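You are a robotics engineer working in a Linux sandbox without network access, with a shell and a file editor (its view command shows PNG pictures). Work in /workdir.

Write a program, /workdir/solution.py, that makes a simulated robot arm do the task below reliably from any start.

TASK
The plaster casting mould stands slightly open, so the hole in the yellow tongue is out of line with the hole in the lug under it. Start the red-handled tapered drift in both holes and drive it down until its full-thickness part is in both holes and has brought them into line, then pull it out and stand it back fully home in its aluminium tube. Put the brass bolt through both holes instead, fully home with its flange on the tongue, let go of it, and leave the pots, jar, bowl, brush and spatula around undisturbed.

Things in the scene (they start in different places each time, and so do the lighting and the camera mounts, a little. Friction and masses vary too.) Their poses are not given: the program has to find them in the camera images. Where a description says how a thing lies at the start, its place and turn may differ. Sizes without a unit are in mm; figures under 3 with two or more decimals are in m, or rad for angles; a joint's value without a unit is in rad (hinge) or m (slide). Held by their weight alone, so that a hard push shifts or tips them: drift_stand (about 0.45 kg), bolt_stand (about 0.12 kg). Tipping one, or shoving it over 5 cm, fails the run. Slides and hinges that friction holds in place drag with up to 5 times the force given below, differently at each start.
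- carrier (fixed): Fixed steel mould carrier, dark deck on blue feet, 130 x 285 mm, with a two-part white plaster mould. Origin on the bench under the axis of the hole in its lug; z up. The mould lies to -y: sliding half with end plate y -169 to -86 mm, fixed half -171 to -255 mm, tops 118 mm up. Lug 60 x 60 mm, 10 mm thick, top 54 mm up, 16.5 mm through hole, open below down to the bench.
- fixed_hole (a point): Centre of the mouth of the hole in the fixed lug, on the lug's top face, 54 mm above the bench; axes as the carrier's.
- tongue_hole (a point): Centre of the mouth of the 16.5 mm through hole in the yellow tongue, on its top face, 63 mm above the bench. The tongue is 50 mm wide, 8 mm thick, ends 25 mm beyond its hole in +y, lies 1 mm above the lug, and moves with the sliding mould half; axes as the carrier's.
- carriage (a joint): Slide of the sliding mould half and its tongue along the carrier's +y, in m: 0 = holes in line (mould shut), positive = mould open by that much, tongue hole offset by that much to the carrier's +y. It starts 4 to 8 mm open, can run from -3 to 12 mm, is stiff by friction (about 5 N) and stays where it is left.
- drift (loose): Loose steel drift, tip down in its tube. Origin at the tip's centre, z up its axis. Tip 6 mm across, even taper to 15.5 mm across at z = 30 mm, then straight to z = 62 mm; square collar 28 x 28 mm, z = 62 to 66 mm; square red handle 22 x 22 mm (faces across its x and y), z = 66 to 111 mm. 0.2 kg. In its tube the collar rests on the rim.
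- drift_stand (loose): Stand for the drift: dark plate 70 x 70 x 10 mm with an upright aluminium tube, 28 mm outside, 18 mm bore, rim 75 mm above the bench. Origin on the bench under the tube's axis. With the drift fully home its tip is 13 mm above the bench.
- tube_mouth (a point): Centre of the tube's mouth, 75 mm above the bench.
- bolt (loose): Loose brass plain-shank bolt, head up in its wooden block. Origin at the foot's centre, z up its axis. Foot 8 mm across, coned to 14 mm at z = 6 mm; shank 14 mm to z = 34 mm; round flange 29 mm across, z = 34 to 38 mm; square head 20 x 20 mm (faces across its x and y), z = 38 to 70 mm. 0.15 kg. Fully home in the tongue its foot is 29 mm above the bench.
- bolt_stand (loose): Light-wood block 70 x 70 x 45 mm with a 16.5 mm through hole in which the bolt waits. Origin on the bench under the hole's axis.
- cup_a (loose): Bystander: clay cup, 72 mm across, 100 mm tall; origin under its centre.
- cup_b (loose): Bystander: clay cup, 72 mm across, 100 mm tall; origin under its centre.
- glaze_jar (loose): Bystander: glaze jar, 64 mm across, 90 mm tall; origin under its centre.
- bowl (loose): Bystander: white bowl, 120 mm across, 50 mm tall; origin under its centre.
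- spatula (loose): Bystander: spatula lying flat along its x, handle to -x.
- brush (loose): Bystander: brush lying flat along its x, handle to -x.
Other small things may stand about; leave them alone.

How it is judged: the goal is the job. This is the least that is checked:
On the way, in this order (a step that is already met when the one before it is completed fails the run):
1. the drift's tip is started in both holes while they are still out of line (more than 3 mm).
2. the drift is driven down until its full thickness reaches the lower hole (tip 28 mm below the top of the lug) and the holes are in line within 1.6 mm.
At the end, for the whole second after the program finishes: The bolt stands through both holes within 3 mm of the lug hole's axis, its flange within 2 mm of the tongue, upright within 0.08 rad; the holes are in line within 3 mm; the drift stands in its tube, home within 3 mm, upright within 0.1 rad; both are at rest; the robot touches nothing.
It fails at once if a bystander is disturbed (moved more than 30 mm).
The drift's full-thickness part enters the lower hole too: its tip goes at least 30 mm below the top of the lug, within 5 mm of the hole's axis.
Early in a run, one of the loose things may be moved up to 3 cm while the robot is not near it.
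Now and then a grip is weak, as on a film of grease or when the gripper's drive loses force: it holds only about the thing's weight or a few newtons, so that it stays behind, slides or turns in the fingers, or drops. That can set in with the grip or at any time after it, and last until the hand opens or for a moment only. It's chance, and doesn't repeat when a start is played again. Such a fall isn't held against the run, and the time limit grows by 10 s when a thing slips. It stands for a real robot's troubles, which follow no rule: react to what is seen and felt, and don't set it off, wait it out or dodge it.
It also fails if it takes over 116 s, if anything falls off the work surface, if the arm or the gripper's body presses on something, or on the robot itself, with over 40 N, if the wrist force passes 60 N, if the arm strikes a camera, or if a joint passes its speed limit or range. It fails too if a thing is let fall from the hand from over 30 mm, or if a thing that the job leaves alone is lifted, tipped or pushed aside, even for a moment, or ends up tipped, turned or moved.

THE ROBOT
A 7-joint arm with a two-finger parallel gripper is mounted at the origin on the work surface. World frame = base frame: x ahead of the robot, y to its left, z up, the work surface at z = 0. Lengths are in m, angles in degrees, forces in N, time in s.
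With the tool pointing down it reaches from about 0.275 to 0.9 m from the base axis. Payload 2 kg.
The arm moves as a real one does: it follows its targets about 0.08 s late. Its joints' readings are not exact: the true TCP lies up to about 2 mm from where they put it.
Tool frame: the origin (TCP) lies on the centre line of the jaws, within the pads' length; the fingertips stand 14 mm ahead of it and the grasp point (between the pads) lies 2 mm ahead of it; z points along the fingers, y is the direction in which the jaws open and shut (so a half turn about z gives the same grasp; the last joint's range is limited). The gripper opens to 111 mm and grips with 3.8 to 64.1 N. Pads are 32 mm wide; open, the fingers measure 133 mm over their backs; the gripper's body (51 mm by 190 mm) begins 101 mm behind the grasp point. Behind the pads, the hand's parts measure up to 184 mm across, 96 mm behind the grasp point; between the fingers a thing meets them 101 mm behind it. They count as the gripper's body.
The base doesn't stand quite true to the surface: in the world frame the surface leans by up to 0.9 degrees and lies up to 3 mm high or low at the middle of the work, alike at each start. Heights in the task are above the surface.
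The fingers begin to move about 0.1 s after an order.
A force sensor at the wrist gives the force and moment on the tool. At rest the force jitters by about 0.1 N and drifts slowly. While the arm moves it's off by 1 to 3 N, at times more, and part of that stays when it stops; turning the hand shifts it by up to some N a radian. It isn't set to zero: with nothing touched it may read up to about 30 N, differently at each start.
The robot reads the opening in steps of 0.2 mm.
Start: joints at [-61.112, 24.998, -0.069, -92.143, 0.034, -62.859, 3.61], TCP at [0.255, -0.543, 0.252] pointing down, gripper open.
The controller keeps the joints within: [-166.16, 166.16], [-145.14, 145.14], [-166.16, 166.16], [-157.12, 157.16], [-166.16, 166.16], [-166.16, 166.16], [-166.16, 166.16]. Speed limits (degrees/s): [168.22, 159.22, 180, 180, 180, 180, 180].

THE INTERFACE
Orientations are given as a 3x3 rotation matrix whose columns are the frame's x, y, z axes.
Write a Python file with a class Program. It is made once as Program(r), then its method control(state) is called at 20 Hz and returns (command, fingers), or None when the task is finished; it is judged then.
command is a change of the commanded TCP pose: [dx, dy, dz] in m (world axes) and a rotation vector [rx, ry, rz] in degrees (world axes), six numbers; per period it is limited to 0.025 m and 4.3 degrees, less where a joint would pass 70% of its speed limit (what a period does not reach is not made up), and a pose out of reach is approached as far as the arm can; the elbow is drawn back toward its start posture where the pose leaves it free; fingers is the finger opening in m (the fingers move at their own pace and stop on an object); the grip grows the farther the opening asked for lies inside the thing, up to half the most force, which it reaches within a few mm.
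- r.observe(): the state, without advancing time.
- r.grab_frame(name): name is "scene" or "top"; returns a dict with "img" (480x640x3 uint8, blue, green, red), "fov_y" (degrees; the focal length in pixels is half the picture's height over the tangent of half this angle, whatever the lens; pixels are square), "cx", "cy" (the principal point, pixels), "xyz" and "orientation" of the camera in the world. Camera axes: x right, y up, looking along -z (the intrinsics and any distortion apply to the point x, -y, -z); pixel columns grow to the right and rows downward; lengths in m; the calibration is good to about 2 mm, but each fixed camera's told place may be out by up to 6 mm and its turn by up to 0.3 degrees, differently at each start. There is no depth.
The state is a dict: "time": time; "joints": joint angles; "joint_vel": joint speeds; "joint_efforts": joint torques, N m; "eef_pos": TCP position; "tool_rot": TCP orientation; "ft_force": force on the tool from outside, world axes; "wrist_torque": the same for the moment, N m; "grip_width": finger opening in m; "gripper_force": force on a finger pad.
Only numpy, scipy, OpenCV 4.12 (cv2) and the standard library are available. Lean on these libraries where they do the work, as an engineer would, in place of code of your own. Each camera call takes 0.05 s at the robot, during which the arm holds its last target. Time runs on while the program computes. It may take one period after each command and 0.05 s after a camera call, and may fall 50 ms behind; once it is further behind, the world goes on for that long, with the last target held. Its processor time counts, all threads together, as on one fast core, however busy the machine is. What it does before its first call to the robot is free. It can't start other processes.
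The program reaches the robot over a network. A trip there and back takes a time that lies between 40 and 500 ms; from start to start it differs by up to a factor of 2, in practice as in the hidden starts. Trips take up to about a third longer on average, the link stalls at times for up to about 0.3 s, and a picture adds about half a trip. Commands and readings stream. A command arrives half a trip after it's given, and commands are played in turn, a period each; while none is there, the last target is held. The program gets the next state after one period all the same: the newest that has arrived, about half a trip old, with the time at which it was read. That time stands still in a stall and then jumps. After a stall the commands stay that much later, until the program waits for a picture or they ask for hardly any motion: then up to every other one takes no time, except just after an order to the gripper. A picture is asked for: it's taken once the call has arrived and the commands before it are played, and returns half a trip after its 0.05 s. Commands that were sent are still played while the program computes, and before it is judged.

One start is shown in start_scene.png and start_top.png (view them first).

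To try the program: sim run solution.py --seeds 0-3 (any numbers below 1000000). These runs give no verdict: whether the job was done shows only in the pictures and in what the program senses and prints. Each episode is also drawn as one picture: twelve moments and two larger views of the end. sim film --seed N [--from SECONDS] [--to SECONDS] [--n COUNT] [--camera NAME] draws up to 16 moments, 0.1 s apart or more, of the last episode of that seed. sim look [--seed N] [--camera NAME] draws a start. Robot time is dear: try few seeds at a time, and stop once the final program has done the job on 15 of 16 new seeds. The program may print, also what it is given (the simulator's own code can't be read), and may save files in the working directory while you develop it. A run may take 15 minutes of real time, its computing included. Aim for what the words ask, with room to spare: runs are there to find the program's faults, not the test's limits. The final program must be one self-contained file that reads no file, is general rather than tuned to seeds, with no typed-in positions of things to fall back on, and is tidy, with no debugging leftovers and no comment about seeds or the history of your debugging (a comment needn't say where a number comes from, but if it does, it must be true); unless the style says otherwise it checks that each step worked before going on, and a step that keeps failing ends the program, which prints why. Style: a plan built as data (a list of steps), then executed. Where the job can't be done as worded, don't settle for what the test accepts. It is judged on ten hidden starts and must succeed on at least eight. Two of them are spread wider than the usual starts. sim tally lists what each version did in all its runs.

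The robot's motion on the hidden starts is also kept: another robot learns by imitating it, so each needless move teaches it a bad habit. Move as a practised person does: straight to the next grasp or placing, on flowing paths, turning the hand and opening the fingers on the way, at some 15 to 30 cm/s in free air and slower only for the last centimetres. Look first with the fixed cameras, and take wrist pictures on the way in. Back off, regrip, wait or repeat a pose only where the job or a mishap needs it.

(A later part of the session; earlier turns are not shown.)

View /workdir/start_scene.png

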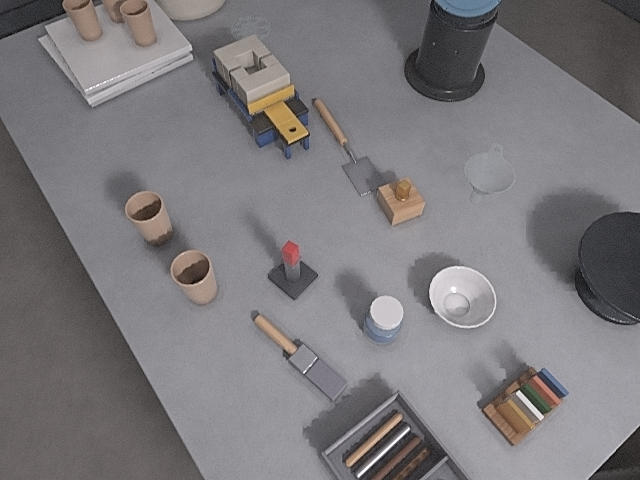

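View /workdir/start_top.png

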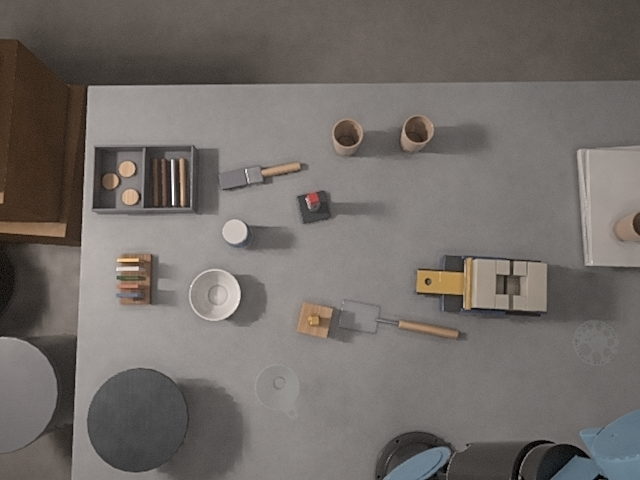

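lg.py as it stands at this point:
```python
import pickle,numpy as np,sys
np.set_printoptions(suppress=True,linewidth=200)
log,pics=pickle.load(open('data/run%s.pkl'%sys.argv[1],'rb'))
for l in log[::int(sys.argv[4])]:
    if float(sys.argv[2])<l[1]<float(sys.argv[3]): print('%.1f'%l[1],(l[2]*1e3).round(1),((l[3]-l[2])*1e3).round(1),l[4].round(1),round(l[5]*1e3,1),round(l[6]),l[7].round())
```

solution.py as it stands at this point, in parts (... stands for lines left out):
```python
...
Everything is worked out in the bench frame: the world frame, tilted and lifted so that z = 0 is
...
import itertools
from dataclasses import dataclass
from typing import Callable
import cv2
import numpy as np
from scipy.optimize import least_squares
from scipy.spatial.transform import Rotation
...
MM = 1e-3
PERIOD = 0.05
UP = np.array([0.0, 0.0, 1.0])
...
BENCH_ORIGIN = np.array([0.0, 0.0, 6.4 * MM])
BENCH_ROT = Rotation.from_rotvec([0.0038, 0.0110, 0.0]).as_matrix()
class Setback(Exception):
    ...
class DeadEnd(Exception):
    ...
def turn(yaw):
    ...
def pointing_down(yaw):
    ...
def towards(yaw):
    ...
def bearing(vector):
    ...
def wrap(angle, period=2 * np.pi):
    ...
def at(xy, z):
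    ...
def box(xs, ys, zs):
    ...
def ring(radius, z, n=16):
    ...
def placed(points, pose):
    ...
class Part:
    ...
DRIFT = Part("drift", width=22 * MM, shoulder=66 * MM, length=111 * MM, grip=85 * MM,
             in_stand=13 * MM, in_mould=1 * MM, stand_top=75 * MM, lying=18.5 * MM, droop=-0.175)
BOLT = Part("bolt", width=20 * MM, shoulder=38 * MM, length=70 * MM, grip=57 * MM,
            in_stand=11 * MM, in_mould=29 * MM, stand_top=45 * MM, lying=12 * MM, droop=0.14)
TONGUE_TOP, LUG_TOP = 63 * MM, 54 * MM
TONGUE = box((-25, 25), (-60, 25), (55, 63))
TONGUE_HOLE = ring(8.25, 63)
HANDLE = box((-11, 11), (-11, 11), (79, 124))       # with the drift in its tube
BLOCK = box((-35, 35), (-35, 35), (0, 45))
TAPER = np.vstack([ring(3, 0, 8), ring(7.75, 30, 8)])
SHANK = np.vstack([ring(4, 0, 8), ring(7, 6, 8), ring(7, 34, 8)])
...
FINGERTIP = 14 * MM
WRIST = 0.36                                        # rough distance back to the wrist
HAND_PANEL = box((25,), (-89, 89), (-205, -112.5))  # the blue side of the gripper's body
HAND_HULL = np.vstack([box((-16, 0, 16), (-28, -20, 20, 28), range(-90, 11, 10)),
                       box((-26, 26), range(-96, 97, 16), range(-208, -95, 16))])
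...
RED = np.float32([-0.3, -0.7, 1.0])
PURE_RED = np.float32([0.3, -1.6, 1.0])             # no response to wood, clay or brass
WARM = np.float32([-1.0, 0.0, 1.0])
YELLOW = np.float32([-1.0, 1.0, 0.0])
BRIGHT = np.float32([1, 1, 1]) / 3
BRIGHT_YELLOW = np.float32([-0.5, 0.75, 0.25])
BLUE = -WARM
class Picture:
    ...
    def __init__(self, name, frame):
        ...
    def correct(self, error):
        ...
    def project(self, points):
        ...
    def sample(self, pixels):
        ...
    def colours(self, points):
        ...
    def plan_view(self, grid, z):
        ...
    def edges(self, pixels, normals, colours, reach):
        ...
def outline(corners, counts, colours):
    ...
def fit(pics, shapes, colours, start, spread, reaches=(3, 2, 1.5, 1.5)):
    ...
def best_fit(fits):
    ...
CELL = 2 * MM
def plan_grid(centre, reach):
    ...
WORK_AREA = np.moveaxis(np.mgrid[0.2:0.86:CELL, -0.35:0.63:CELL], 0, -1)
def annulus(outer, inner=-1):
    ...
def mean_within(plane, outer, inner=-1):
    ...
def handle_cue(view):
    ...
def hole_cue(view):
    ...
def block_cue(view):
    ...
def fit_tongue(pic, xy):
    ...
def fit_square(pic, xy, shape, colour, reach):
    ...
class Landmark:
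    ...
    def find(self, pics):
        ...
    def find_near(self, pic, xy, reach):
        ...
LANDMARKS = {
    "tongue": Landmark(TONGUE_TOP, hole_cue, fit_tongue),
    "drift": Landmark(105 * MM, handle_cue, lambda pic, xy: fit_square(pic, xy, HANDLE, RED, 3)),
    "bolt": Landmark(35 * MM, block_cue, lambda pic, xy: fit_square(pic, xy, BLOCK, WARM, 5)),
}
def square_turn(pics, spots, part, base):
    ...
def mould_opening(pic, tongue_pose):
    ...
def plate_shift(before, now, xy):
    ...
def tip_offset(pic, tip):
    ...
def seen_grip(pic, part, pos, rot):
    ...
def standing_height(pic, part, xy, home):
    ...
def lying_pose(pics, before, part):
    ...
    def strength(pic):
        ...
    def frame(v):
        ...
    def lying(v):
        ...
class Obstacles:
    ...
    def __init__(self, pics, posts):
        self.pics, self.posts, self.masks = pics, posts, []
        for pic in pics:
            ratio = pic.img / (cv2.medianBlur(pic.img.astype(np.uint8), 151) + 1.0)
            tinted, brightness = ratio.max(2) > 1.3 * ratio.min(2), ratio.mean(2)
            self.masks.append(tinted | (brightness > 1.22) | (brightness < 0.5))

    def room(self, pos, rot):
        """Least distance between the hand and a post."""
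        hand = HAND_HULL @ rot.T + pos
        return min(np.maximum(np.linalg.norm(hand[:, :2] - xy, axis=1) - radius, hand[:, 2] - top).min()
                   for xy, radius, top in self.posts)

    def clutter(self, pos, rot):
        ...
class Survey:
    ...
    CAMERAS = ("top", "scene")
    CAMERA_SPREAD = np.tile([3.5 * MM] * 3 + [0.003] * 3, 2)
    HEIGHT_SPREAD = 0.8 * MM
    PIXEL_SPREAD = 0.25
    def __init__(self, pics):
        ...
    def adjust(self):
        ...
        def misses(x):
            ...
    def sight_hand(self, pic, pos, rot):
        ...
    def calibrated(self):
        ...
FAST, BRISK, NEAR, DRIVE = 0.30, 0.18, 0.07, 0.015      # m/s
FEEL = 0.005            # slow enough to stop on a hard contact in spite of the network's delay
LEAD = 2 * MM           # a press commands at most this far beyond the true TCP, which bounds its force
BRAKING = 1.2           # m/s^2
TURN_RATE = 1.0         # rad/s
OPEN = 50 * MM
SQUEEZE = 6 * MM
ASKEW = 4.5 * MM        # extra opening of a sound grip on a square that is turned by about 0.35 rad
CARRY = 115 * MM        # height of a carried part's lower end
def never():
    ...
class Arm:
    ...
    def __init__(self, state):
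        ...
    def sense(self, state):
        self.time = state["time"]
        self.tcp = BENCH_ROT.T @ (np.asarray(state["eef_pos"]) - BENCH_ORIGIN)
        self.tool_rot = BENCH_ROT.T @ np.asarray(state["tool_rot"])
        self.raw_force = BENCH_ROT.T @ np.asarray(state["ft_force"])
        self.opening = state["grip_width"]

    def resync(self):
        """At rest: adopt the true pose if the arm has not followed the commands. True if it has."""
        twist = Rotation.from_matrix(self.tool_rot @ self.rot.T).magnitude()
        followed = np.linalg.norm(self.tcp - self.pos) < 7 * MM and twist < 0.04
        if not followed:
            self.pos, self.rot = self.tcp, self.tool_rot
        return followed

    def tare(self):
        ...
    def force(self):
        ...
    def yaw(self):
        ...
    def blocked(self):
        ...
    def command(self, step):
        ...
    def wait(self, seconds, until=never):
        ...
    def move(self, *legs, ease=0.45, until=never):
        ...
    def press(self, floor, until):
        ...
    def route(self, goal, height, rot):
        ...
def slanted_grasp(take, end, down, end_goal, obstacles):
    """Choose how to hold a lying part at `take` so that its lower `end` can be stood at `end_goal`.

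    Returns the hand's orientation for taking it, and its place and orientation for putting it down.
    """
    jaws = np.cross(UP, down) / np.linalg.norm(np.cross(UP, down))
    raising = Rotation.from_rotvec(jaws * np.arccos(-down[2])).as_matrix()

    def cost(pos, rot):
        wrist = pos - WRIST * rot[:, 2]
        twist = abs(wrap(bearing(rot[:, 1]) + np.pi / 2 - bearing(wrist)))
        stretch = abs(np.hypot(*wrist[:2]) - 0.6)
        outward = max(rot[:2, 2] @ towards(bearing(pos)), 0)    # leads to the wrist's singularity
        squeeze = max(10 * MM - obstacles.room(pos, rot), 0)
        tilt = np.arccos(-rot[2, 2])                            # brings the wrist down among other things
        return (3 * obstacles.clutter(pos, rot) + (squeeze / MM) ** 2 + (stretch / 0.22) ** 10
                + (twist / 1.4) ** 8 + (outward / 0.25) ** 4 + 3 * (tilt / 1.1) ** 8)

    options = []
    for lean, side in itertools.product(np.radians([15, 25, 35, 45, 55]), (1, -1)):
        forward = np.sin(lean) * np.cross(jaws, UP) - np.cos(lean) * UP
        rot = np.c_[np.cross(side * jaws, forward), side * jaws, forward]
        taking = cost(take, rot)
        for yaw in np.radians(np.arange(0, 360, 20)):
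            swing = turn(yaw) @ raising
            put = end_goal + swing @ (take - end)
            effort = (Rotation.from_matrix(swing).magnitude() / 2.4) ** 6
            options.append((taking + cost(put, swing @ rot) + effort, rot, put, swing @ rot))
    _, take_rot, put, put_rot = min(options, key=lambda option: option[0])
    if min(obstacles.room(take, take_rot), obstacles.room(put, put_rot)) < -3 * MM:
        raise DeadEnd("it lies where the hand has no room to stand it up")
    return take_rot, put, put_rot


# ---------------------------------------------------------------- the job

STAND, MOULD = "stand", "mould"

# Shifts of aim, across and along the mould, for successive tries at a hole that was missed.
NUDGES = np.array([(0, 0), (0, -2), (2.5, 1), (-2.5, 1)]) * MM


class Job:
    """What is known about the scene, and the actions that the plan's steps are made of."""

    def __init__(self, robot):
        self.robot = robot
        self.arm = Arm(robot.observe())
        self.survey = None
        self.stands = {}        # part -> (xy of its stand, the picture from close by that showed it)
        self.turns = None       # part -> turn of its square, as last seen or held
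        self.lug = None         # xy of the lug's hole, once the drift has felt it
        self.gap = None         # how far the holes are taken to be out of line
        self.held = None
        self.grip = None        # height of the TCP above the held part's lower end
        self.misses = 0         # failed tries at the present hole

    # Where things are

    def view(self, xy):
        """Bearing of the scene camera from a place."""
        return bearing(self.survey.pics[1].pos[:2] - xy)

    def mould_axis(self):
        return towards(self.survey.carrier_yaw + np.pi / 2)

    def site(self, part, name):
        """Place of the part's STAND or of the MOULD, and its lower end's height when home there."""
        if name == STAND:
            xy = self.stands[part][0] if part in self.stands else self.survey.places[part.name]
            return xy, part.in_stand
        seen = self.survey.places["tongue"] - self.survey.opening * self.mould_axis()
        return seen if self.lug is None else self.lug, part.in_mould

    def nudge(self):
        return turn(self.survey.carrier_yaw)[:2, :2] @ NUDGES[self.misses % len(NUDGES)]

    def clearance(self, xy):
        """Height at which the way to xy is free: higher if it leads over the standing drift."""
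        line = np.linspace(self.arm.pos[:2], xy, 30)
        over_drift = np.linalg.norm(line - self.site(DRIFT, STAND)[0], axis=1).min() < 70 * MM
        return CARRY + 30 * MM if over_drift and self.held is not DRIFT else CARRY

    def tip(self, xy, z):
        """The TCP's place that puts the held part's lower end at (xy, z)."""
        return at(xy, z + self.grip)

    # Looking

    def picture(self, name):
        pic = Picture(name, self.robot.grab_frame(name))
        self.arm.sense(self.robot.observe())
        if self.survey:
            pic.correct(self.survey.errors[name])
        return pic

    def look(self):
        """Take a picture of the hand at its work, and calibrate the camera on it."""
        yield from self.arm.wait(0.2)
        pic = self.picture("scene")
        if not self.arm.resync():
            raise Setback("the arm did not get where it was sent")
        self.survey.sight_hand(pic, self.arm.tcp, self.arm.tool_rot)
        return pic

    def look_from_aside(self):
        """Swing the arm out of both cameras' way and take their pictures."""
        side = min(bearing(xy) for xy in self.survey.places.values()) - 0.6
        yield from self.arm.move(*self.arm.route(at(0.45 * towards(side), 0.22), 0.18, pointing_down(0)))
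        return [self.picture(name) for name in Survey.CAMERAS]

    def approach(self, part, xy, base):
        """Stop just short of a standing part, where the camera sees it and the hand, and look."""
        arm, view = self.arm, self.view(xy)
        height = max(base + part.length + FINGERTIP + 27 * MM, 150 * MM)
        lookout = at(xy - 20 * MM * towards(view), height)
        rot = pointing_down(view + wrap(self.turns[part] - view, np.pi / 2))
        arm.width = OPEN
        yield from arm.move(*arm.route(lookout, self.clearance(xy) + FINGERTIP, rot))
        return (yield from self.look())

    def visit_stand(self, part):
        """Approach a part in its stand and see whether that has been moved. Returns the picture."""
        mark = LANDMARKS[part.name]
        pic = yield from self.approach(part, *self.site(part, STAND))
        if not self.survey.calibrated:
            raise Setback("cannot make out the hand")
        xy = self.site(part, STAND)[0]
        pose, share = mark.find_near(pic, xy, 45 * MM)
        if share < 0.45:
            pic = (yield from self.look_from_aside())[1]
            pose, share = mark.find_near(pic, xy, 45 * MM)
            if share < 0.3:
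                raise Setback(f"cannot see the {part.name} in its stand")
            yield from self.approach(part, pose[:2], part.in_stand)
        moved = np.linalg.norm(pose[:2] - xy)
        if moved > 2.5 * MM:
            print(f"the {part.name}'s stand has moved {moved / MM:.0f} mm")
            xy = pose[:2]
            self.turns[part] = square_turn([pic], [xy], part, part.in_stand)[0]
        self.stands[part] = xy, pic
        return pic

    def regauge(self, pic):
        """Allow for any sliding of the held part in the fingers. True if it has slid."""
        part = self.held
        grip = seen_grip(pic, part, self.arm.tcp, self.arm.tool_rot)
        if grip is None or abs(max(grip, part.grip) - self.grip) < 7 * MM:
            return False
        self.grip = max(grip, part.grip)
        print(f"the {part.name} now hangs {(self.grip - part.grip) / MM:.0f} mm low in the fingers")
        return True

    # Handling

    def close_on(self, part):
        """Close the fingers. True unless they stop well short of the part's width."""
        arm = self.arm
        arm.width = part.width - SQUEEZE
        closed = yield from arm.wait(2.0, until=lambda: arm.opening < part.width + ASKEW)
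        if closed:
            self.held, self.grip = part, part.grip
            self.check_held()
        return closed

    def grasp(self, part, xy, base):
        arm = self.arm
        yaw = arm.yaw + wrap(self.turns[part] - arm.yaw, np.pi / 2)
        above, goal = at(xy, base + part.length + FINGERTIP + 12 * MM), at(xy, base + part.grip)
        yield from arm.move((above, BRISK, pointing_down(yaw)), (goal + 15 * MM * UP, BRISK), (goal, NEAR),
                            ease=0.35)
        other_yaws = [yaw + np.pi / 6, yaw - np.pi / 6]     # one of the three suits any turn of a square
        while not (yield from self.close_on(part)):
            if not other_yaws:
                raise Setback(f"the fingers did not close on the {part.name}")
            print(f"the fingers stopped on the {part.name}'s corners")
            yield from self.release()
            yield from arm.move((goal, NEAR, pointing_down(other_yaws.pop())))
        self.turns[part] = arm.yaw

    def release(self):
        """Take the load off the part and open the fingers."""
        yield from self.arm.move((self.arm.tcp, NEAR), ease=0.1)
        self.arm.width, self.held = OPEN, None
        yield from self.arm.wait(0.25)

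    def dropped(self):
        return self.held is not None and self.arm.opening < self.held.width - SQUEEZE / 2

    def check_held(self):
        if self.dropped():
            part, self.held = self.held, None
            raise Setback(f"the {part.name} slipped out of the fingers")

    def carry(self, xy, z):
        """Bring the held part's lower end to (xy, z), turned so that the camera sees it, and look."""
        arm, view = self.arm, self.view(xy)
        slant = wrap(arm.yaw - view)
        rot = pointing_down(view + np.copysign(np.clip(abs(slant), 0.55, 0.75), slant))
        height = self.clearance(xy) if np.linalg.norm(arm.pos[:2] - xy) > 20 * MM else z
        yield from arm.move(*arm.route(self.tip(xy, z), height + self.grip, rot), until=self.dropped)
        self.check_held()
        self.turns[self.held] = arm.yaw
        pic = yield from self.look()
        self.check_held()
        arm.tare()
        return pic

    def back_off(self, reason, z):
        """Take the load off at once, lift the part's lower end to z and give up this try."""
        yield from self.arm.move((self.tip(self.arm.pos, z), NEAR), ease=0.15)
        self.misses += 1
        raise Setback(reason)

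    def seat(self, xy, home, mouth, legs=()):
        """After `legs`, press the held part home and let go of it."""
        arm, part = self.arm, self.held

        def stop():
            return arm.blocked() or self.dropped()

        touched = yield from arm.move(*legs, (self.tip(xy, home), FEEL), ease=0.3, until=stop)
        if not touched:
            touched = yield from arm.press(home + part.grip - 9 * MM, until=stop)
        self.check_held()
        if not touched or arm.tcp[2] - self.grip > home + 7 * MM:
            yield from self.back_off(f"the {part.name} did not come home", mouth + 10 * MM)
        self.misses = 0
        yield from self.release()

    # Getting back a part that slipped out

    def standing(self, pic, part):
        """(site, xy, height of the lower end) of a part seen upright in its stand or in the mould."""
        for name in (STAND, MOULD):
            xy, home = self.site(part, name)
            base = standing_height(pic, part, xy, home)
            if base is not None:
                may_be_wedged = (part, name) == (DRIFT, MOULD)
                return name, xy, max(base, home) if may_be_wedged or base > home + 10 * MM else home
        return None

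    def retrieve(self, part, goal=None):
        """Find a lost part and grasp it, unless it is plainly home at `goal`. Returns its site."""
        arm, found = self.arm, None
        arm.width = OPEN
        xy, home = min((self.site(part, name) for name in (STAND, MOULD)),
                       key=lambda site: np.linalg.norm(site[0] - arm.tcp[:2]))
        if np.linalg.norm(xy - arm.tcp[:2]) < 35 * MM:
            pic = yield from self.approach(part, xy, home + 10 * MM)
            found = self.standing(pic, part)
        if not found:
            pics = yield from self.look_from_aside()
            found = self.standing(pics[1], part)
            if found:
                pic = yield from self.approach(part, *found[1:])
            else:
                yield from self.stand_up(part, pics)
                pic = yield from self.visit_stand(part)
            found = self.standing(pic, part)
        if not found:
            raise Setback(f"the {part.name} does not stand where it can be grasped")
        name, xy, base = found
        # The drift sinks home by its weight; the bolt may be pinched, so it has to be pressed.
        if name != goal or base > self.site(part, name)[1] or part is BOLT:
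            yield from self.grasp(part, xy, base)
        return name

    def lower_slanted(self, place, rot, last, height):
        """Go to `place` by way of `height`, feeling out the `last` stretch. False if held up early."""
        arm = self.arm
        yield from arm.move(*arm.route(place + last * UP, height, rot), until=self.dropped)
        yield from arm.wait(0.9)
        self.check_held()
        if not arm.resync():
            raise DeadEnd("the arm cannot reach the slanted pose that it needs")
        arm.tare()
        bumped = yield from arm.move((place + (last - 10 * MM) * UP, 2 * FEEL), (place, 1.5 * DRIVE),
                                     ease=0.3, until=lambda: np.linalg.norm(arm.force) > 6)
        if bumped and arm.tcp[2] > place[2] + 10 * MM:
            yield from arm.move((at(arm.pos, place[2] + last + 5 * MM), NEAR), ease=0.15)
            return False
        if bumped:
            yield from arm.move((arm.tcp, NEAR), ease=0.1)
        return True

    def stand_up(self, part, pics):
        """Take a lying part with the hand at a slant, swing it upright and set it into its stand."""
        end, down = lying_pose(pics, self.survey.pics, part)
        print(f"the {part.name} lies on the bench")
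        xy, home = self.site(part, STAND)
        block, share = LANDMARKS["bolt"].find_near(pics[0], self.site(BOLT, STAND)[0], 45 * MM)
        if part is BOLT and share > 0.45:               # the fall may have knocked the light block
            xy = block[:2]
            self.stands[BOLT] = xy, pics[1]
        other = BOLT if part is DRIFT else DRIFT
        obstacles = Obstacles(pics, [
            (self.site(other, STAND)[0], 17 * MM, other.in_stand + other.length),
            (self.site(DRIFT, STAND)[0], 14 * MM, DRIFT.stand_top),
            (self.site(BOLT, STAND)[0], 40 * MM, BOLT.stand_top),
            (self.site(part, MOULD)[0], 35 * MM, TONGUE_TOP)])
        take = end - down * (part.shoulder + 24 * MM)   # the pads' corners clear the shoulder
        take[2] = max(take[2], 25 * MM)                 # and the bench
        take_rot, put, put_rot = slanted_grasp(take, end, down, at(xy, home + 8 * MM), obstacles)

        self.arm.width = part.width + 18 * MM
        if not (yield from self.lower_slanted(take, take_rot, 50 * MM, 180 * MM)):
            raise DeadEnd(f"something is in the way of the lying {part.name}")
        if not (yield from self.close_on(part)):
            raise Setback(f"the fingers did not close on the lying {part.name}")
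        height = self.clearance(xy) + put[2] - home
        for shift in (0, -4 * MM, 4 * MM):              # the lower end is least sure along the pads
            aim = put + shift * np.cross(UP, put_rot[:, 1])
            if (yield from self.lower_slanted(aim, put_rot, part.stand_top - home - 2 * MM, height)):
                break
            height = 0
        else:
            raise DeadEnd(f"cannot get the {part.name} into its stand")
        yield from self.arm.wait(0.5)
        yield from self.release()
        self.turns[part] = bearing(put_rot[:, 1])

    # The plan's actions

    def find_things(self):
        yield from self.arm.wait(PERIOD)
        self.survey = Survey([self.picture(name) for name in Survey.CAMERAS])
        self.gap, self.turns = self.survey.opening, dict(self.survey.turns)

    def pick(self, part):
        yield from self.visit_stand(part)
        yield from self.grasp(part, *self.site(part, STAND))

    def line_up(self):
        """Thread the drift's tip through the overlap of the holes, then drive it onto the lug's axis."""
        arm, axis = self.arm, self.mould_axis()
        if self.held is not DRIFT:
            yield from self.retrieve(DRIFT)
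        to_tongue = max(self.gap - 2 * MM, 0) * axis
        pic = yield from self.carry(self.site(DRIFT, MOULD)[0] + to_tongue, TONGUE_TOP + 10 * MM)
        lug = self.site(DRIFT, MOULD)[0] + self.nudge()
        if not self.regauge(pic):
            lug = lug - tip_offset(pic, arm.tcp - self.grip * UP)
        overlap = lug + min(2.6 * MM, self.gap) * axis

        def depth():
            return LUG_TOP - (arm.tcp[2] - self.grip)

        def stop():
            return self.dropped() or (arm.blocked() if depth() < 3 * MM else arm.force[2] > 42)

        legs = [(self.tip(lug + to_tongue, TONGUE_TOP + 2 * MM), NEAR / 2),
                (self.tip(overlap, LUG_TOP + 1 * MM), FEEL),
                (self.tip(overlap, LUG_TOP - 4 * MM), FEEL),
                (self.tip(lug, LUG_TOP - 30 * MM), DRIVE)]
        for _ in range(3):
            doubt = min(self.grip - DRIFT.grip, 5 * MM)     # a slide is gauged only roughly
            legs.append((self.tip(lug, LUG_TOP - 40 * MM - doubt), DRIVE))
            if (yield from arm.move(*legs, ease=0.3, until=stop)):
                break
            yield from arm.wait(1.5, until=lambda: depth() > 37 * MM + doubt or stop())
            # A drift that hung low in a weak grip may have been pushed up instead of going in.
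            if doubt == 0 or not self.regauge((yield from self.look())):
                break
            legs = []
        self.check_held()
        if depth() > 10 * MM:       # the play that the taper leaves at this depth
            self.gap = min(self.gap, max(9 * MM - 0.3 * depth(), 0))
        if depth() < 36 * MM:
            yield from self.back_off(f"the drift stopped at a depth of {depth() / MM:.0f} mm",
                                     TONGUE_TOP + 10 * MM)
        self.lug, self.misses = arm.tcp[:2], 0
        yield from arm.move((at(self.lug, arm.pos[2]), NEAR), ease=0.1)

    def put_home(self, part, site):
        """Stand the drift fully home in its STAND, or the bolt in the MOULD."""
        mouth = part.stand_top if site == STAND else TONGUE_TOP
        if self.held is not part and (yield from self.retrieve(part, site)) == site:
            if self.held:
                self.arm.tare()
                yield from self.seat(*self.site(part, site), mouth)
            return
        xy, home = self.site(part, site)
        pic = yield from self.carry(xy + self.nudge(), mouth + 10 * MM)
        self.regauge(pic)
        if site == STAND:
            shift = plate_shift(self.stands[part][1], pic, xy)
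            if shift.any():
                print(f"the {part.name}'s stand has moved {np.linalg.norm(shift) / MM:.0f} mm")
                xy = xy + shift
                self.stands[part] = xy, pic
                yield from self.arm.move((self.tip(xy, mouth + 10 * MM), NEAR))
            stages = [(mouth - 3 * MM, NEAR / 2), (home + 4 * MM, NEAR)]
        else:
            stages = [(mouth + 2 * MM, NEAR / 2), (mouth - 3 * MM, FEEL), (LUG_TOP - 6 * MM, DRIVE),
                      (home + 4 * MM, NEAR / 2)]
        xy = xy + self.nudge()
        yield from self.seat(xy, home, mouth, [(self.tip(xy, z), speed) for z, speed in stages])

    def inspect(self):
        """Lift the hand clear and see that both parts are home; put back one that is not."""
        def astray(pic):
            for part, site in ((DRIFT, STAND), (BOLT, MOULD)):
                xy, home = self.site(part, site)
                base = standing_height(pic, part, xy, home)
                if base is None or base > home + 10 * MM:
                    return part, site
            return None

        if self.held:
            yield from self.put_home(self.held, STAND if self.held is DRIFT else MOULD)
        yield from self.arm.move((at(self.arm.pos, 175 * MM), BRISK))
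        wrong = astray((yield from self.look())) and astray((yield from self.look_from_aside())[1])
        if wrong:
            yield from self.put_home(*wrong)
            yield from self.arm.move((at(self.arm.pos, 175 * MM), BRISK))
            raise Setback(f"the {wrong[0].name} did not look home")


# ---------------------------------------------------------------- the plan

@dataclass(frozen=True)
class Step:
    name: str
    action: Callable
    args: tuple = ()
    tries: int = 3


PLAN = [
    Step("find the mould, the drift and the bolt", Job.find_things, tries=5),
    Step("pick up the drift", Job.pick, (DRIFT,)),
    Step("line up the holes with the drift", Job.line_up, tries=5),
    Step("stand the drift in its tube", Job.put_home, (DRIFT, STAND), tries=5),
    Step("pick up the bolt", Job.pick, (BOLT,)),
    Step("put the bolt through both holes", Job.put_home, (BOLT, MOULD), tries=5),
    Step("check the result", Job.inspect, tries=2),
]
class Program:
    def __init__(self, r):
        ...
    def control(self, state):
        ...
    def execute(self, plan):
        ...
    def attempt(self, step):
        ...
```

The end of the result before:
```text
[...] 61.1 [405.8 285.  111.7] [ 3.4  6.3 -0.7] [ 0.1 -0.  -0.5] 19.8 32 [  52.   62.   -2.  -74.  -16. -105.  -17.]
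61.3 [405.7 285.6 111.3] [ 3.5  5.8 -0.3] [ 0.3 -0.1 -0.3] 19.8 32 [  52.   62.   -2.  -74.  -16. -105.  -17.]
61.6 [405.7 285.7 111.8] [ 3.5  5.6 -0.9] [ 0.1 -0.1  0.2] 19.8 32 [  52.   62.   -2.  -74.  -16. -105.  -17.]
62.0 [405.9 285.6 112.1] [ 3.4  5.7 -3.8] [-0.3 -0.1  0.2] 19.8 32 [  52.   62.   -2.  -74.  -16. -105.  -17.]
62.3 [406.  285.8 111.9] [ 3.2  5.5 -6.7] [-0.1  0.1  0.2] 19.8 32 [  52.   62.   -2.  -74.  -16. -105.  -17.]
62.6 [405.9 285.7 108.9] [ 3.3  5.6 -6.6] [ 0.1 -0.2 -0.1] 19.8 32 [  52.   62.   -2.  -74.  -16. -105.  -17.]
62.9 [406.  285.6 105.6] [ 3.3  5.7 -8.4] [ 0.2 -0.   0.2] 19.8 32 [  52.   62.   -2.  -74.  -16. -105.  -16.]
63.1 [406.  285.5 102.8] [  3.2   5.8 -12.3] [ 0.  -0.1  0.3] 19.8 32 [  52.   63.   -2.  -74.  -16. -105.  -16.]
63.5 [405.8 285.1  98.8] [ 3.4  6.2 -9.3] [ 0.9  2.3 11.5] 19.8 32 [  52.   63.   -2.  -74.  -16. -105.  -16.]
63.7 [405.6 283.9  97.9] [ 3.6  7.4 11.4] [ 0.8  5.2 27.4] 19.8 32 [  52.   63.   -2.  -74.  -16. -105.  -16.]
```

```bash
cd /workdir && python3 - <<'E'
s=open('solution.py').read()
def rep(a,b):
    global s
    assert s.count(a)==1,a
    s=s.replace(a,b)
rep("def resync(self):","def resync(self, slack=7 * MM):")
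rep("< 7 * MM and twist < 0.04","< slack and twist < 6 * slack")
rep("""        if not arm.resync():
            raise DeadEnd("the arm cannot reach the slanted pose that it needs")
""","""        if not arm.resync(2 * MM):      # the joints' speed limits may have cut the swing short
            yield from arm.move((place + last * UP, NEAR, rot))
            yield from arm.wait(0.9)
            if not arm.resync(4 * MM):
                raise DeadEnd("the arm cannot reach the slanted pose that it needs")
""")
rep("""        twist = Rotation.from_matrix(self.tool_rot @ self.rot.T).magnitude()
        followed = np.linalg.norm(self.tcp - self.pos) < slack and twist < 6 * slack
""","""        twist = Rotation.from_matrix(self.tool_rot @ self.rot.T).magnitude()
        followed = max(np.linalg.norm(self.tcp - self.pos), twist * WRIST / 2) < slack
""")
open('solution.py','w').write(s)
E
cat solution.py hook.py > dev.py; cat >> dev.py <<'E'
INJ=[lambda s,j,a: s.startswith('put the bolt') and j.held is BOLT and np.linalg.norm(a.pos[:2]-j.site(BOLT,STAND)[0])>0.07]
E
sim run dev.py --seeds 14; sim tally | tail -2
```

```text
seed 14: ran (65.31 s, 0.58 s of it while the program computed)
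  peaks (forces smoothed over 0.04 s; joint_speed as a share of its limit): {'wrist_N': 22.89, 'joint_speed': 0.45}
  printed:
      INJECT 0 27.1417 [0.45  0.215 0.202]
    28.6 s, put the bolt through both holes: the bolt slipped out of the fingers
    the bolt lies on the bench
    done after 63.8 s
    data/run019.pkl
seed 14 drawn, picture: /workdir/pics/film_49_14.png
1 run
version 19, dev.py: 1 runs, on seeds 14; peak wrist force 23 N, highest fall 112 mm, largest shift of a thing to be left alone 77 mm
The program as it stands hasn't run.
```

View /workdir/pics/film_49_14.png

```bash
cd /workdir && sim tally | tail -6; sim film --seed 14 --from 38 --to 56 --n 16 --camera scene
```

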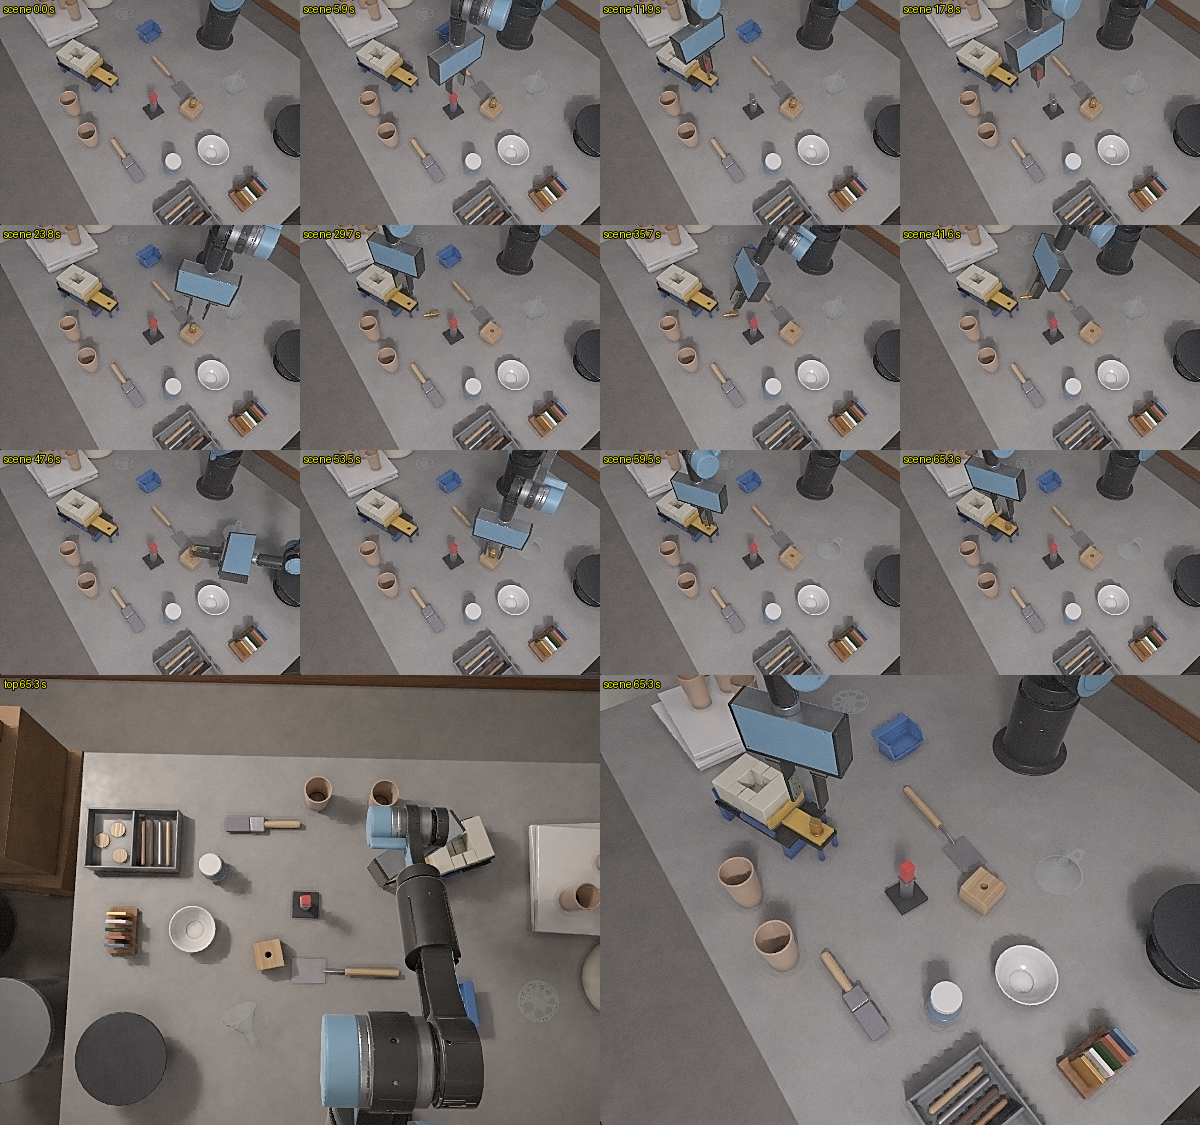

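```text
version 15, solution.py: 12 runs, on seeds 100-111; peak wrist force 37 N, highest fall 0 mm, largest shift of a thing to be left alone 3 mm
version 16, dev.py: 1 runs, on seeds 12; peak wrist force 10 N, highest fall 0 mm, largest shift of a thing to be left alone 0 mm
version 17, dev.py: 1 runs, on seeds 12; peak wrist force 22 N, highest fall 3 mm, largest shift of a thing to be left alone 1 mm
version 18, dev.py: 2 runs, on seeds 13-14; peak wrist force 37 N, highest fall 125 mm, largest shift of a thing to be left alone 6 mm
version 19, dev.py: 1 runs, on seeds 14; peak wrist force 23 N, highest fall 112 mm, largest shift of a thing to be left alone 77 mm
The program as it stands hasn't run.
picture: /workdir/pics/part_8_14.png
```

```bash
cd /workdir && cat > t15.py <<'E'
import pickle,numpy as np,cv2
import solution as S
rows=[]
for n in (19,14,17):
    log,pics=pickle.load(open('data/run%03d.pkl'%n,'rb'))
    k=[i for i,p in enumerate(pics) if p[1]=='top'][-1]
    P=[S.Picture(p[1],p[2]) for p in pics[k:k+2]]
    ob=S.Obstacles(P,[]); ims=[]
    for p,m in zip(P,ob.masks):
        g=cv2.GaussianBlur(p.img@S.BRIGHT,(0,0),1.0)
        e=np.maximum(cv2.morphologyEx(g,cv2.MORPH_TOPHAT,np.ones((7,7),np.uint8))/g,0)>0.05
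        e2=cv2.morphologyEx(e.astype(np.uint8),cv2.MORPH_CLOSE,cv2.getStructuringElement(cv2.MORPH_ELLIPSE,(25,25)))>0
        im=p.img.copy(); im[m]=im[m]*.5+[0,0,120]; im[e2&~m]=im[e2&~m]*.5+[0,120,0]; im[e&~m]=[255,255,0]
        ims.append(im.astype(np.uint8))
    rows.append(np.hstack(ims))
cv2.imwrite('pics/z.png',np.vstack(rows))
E
python3 t15.py; python3 lg.py 019 43 53 8
```

View /workdir/pics/z.png

View /workdir/pics/part_8_14.png

```text
43.2 [466.3 170.2 185.1] [-27.9  47.   -2.1] [-0.5  0.2 -2.5] 19.8 32 [  63.   39.  -24. -105.  -25.  -61.   12.]
43.6 [444.7 207.  184.8] [-27.   45.4  -1.8] [ 1.1  0.1 -1.6] 19.8 32 [  67.   43.  -19. -104.  -32.  -70.    2.]
44.0 [424.4 243.1 184.7] [-25.6  41.4  -8.2] [ 0.  -0.2 -3. ] 19.8 32 [  72.   47.  -15. -104.  -38.  -77.   -9.]
44.3 [408.7 269.5 184.5] [-11.8  18.2 -66.9] [-0.7 -1.  -0.7] 19.8 32 [  75.   49.  -12. -105.  -42.  -80.  -17.]
44.7 [396.9 288.  149.7] [  0.   -0.3 -38.6] [-0.  -1.5 -2.6] 19.8 32 [  78.   54.  -11. -106.  -45.  -80.  -22.]
45.2 [397.  287.5 111.7] [-0.1  0.2 -0.7] [ 0.4  0.1 -1.6] 19.8 32 [  79.   58.  -11. -105.  -44.  -77.  -20.]
45.6 [396.9 287.8 111.8] [ 0.  -0.1 -0.9] [ 0.  -0.1  0.1] 19.8 32 [  80.   59.  -13. -105.  -44.  -77.  -21.]
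46.0 [396.9 287.7 111.5] [ 0.   0.1 -4.2] [0.2 0.1 0.1] 19.8 32 [  80.   59.  -13. -104.  -43.  -76.  -22.]
46.3 [396.9 287.7 110. ] [ 0.   0.  -6.7] [0.2 0.1 0.1] 19.8 32 [  81.   59.  -14. -104.  -43.  -76.  -22.]
46.8 [396.9 287.6 105.3] [ 0.   0.1 -8.1] [ 0.1 -0.5 -0.1] 19.8 32 [  81.   60.  -15. -104.  -42.  -75.  -22.]
47.2 [396.9 287.7 100.8] [  0.    0.  -12.4] [-0.3 -0.  -0.2] 19.8 32 [  81.   61.  -15. -104.  -42.  -74.  -22.]
47.5 [396.9 287.6  92.5] [  0.    0.1 -12.6] [0.3 0.1 0.2] 19.8 32 [  82.   62.  -16. -103.  -41.  -74.  -22.]
48.0 [396.9 287.6  82.9] [ 0.   0.1 -3.8] [0.4 0.  0.4] 19.8 32 [  82.   63.  -16. -103.  -41.  -73.  -22.]
48.3 [396.9 287.6  79.5] [-0.  -0.1 -0.2] [ 0.4  0.1 -0.2] 19.8 32 [  82.   63.  -16. -103.  -41.  -73.  -22.]
48.8 [396.8 287.6  79.5] [-0.  -0.1  5.8] [ 0.3  0.  -0.2] 19.8 32 [  82.   64.  -17. -103.  -40.  -72.  -22.]
49.2 [396.8 287.2  80.3] [-0.5 -0.9 49. ] [0.5 0.2 1.5] 49.8 0 [  83.   64.  -17. -103.  -40.  -72.  -22.]
49.6 [396.  287.5 121.4] [-1.4 -5.7 13. ] [0.6 0.7 1.6] 50.1 0 [  83.   59.  -18. -103.  -39.  -74.  -25.]
49.9 [394.7 284.5 133.8] [-2.  -7.3  4.9] [ 0.  -0.3  1.8] 50.1 0 [  79.   55.  -19. -100.  -32.  -74.  -22.]
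50.3 [393.1 279.4 138.1] [-2.2 -6.8  4.9] [0.7 0.  1. ] 50.1 0 [ 74.  48. -19. -98. -22. -72. -17.]
50.8 [391.6 275.1 143.1] [-2.5 -7.1  4.2] [-0.2  0.6  1.7] 50.1 0 [  67.   40.  -19. -100.  -11.  -66.  -11.]
51.2 [390.4 269.2 148.1] [-2.4 -4.1  1.9] [-0.1  0.7  1.5] 50.1 0 [  60.   32.  -19. -105.   -1.  -56.   -7.]
52.2 [387.6 265.4 149.9] [ 1.   0.2 -1.6] [-0.   0.2  1.4] 50.1 0 [  51.   24.  -16. -113.   10.  -45.   -5.]
52.6 [388.2 264.9 150.2] [ 16.2  11.3 -58.3] [-0.2  0.5  1.5] 50.1 0 [  51.   24.  -16. -113.   10.  -44.   -5.]
```

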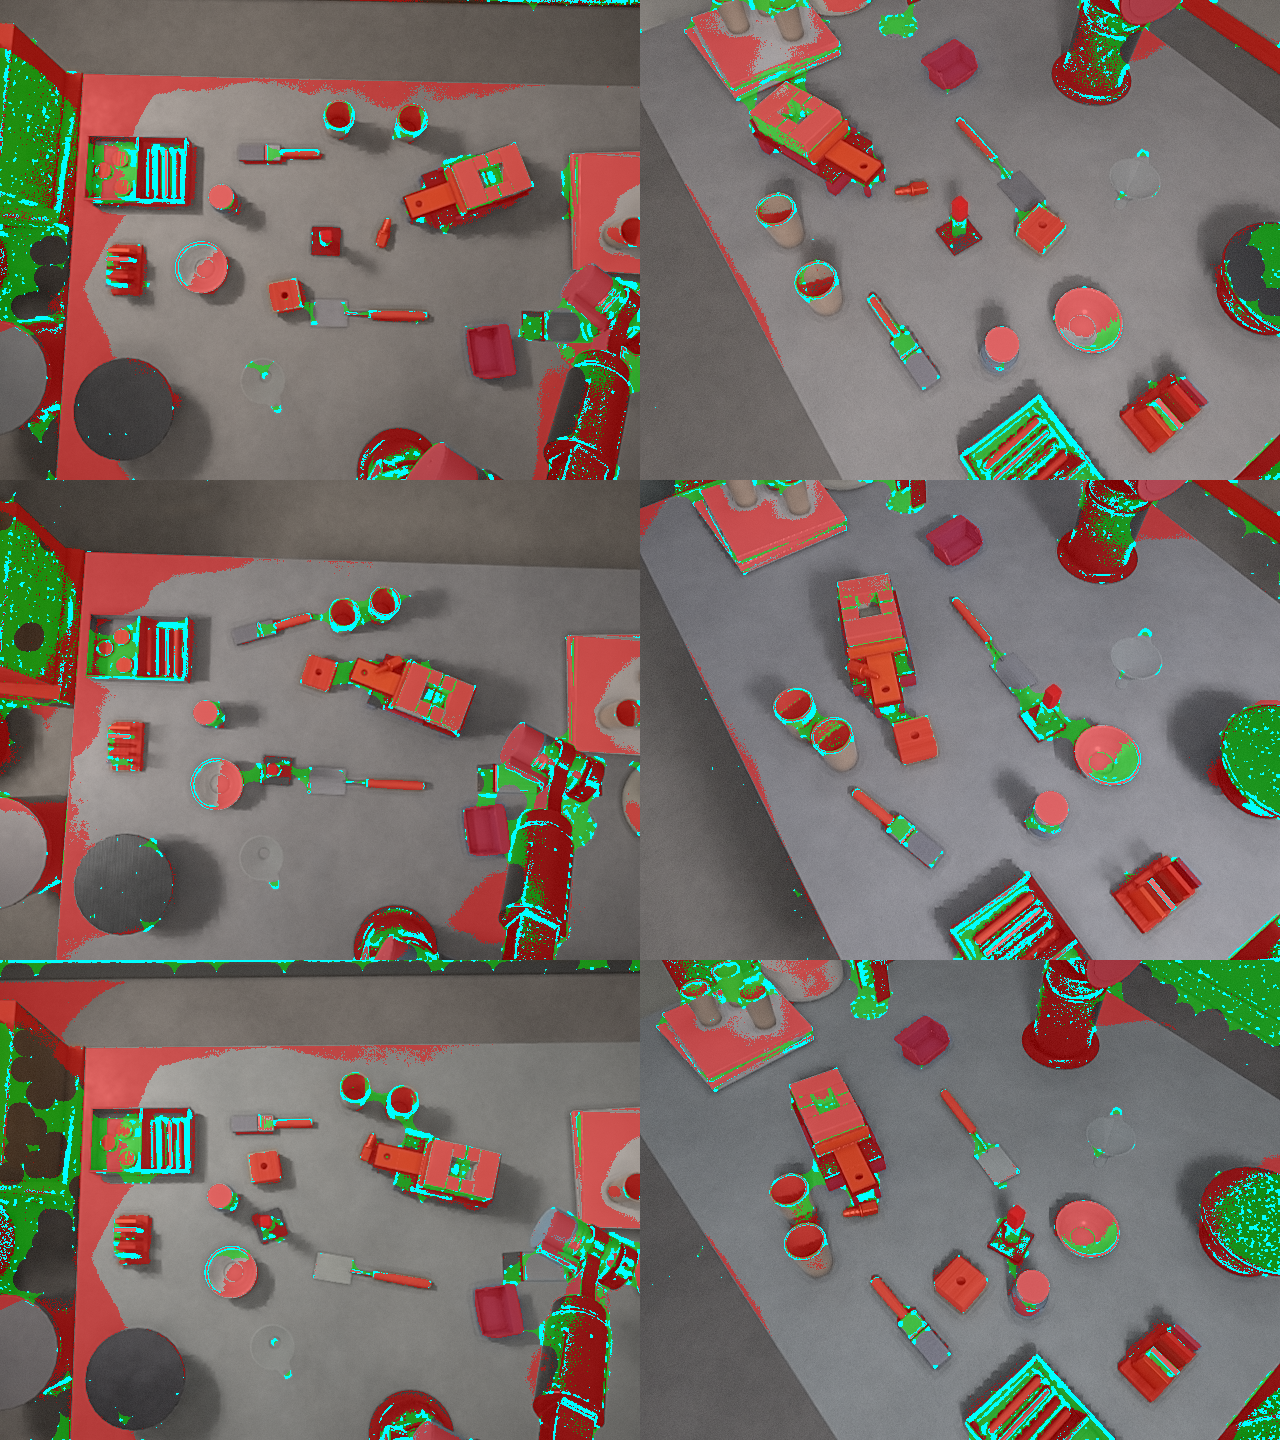

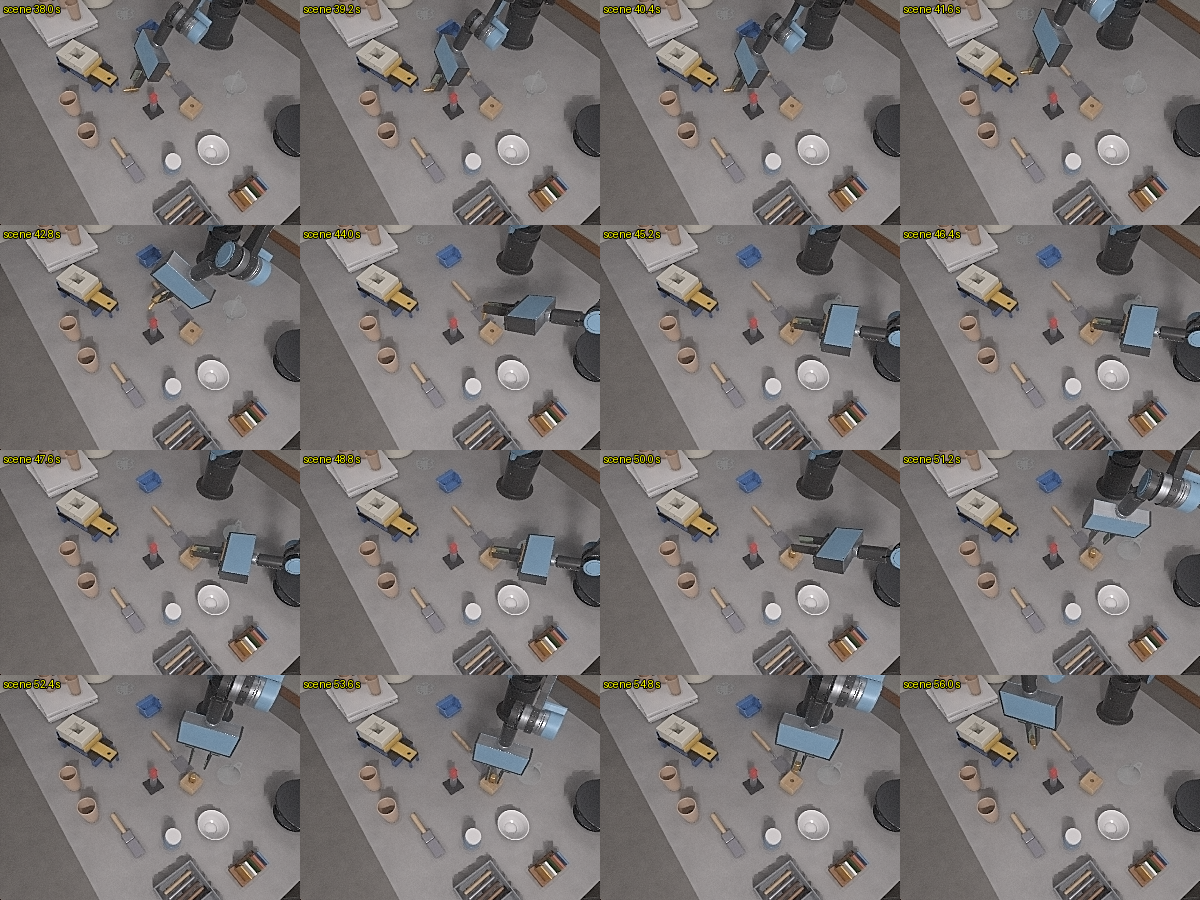

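```bash
cd /workdir && python3 - <<'E'
s=open('solution.py').read()
a=s.index("            ratio = pic.img / (cv2.medianBlur"); b=s.index("    def room(self")
s=s[:a]+'''            img = pic.img.astype(np.uint8)
            ratio = pic.img / (cv2.medianBlur(img, 151) + 1.0)
            tinted, brightness = ratio.max(2) > 1.3 * ratio.min(2), ratio.mean(2)
            edges = cv2.Canny(cv2.GaussianBlur(img, (0, 0), 1.0), 10, 20)   # these show clear things too
            outlined = cv2.morphologyEx(edges, cv2.MORPH_CLOSE, np.ones((41, 41), np.uint8)) > 0
            self.masks.append(tinted | outlined | (brightness > 1.22) | (brightness < 0.5))

'''+s[b:]
open('solution.py','w').write(s)
E
cat > t15.py <<'E'
import pickle,numpy as np,cv2
import solution as S
rows=[]
for n in (19,14,17):
    log,pics=pickle.load(open('data/run%03d.pkl'%n,'rb'))
    k=[i for i,p in enumerate(pics) if p[1]=='top'][-1]
    P=[S.Picture(p[1],p[2]) for p in pics[k:k+2]]
    ob=S.Obstacles(P,[]); ims=[]
    for p,m in zip(P,ob.masks):
        e=cv2.Canny(cv2.GaussianBlur(p.img.astype(np.uint8), (0, 0), 1.0), 10, 20)>0
        im=p.img.copy(); im[m]=im[m]*.5+[0,0,120]; im[e]=[255,255,0]
        ims.append(im.astype(np.uint8))
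    rows.append(np.hstack(ims))
cv2.imwrite('pics/z.png',np.vstack(rows))
E
python3 t15.py
```

View /workdir/pics/z.png

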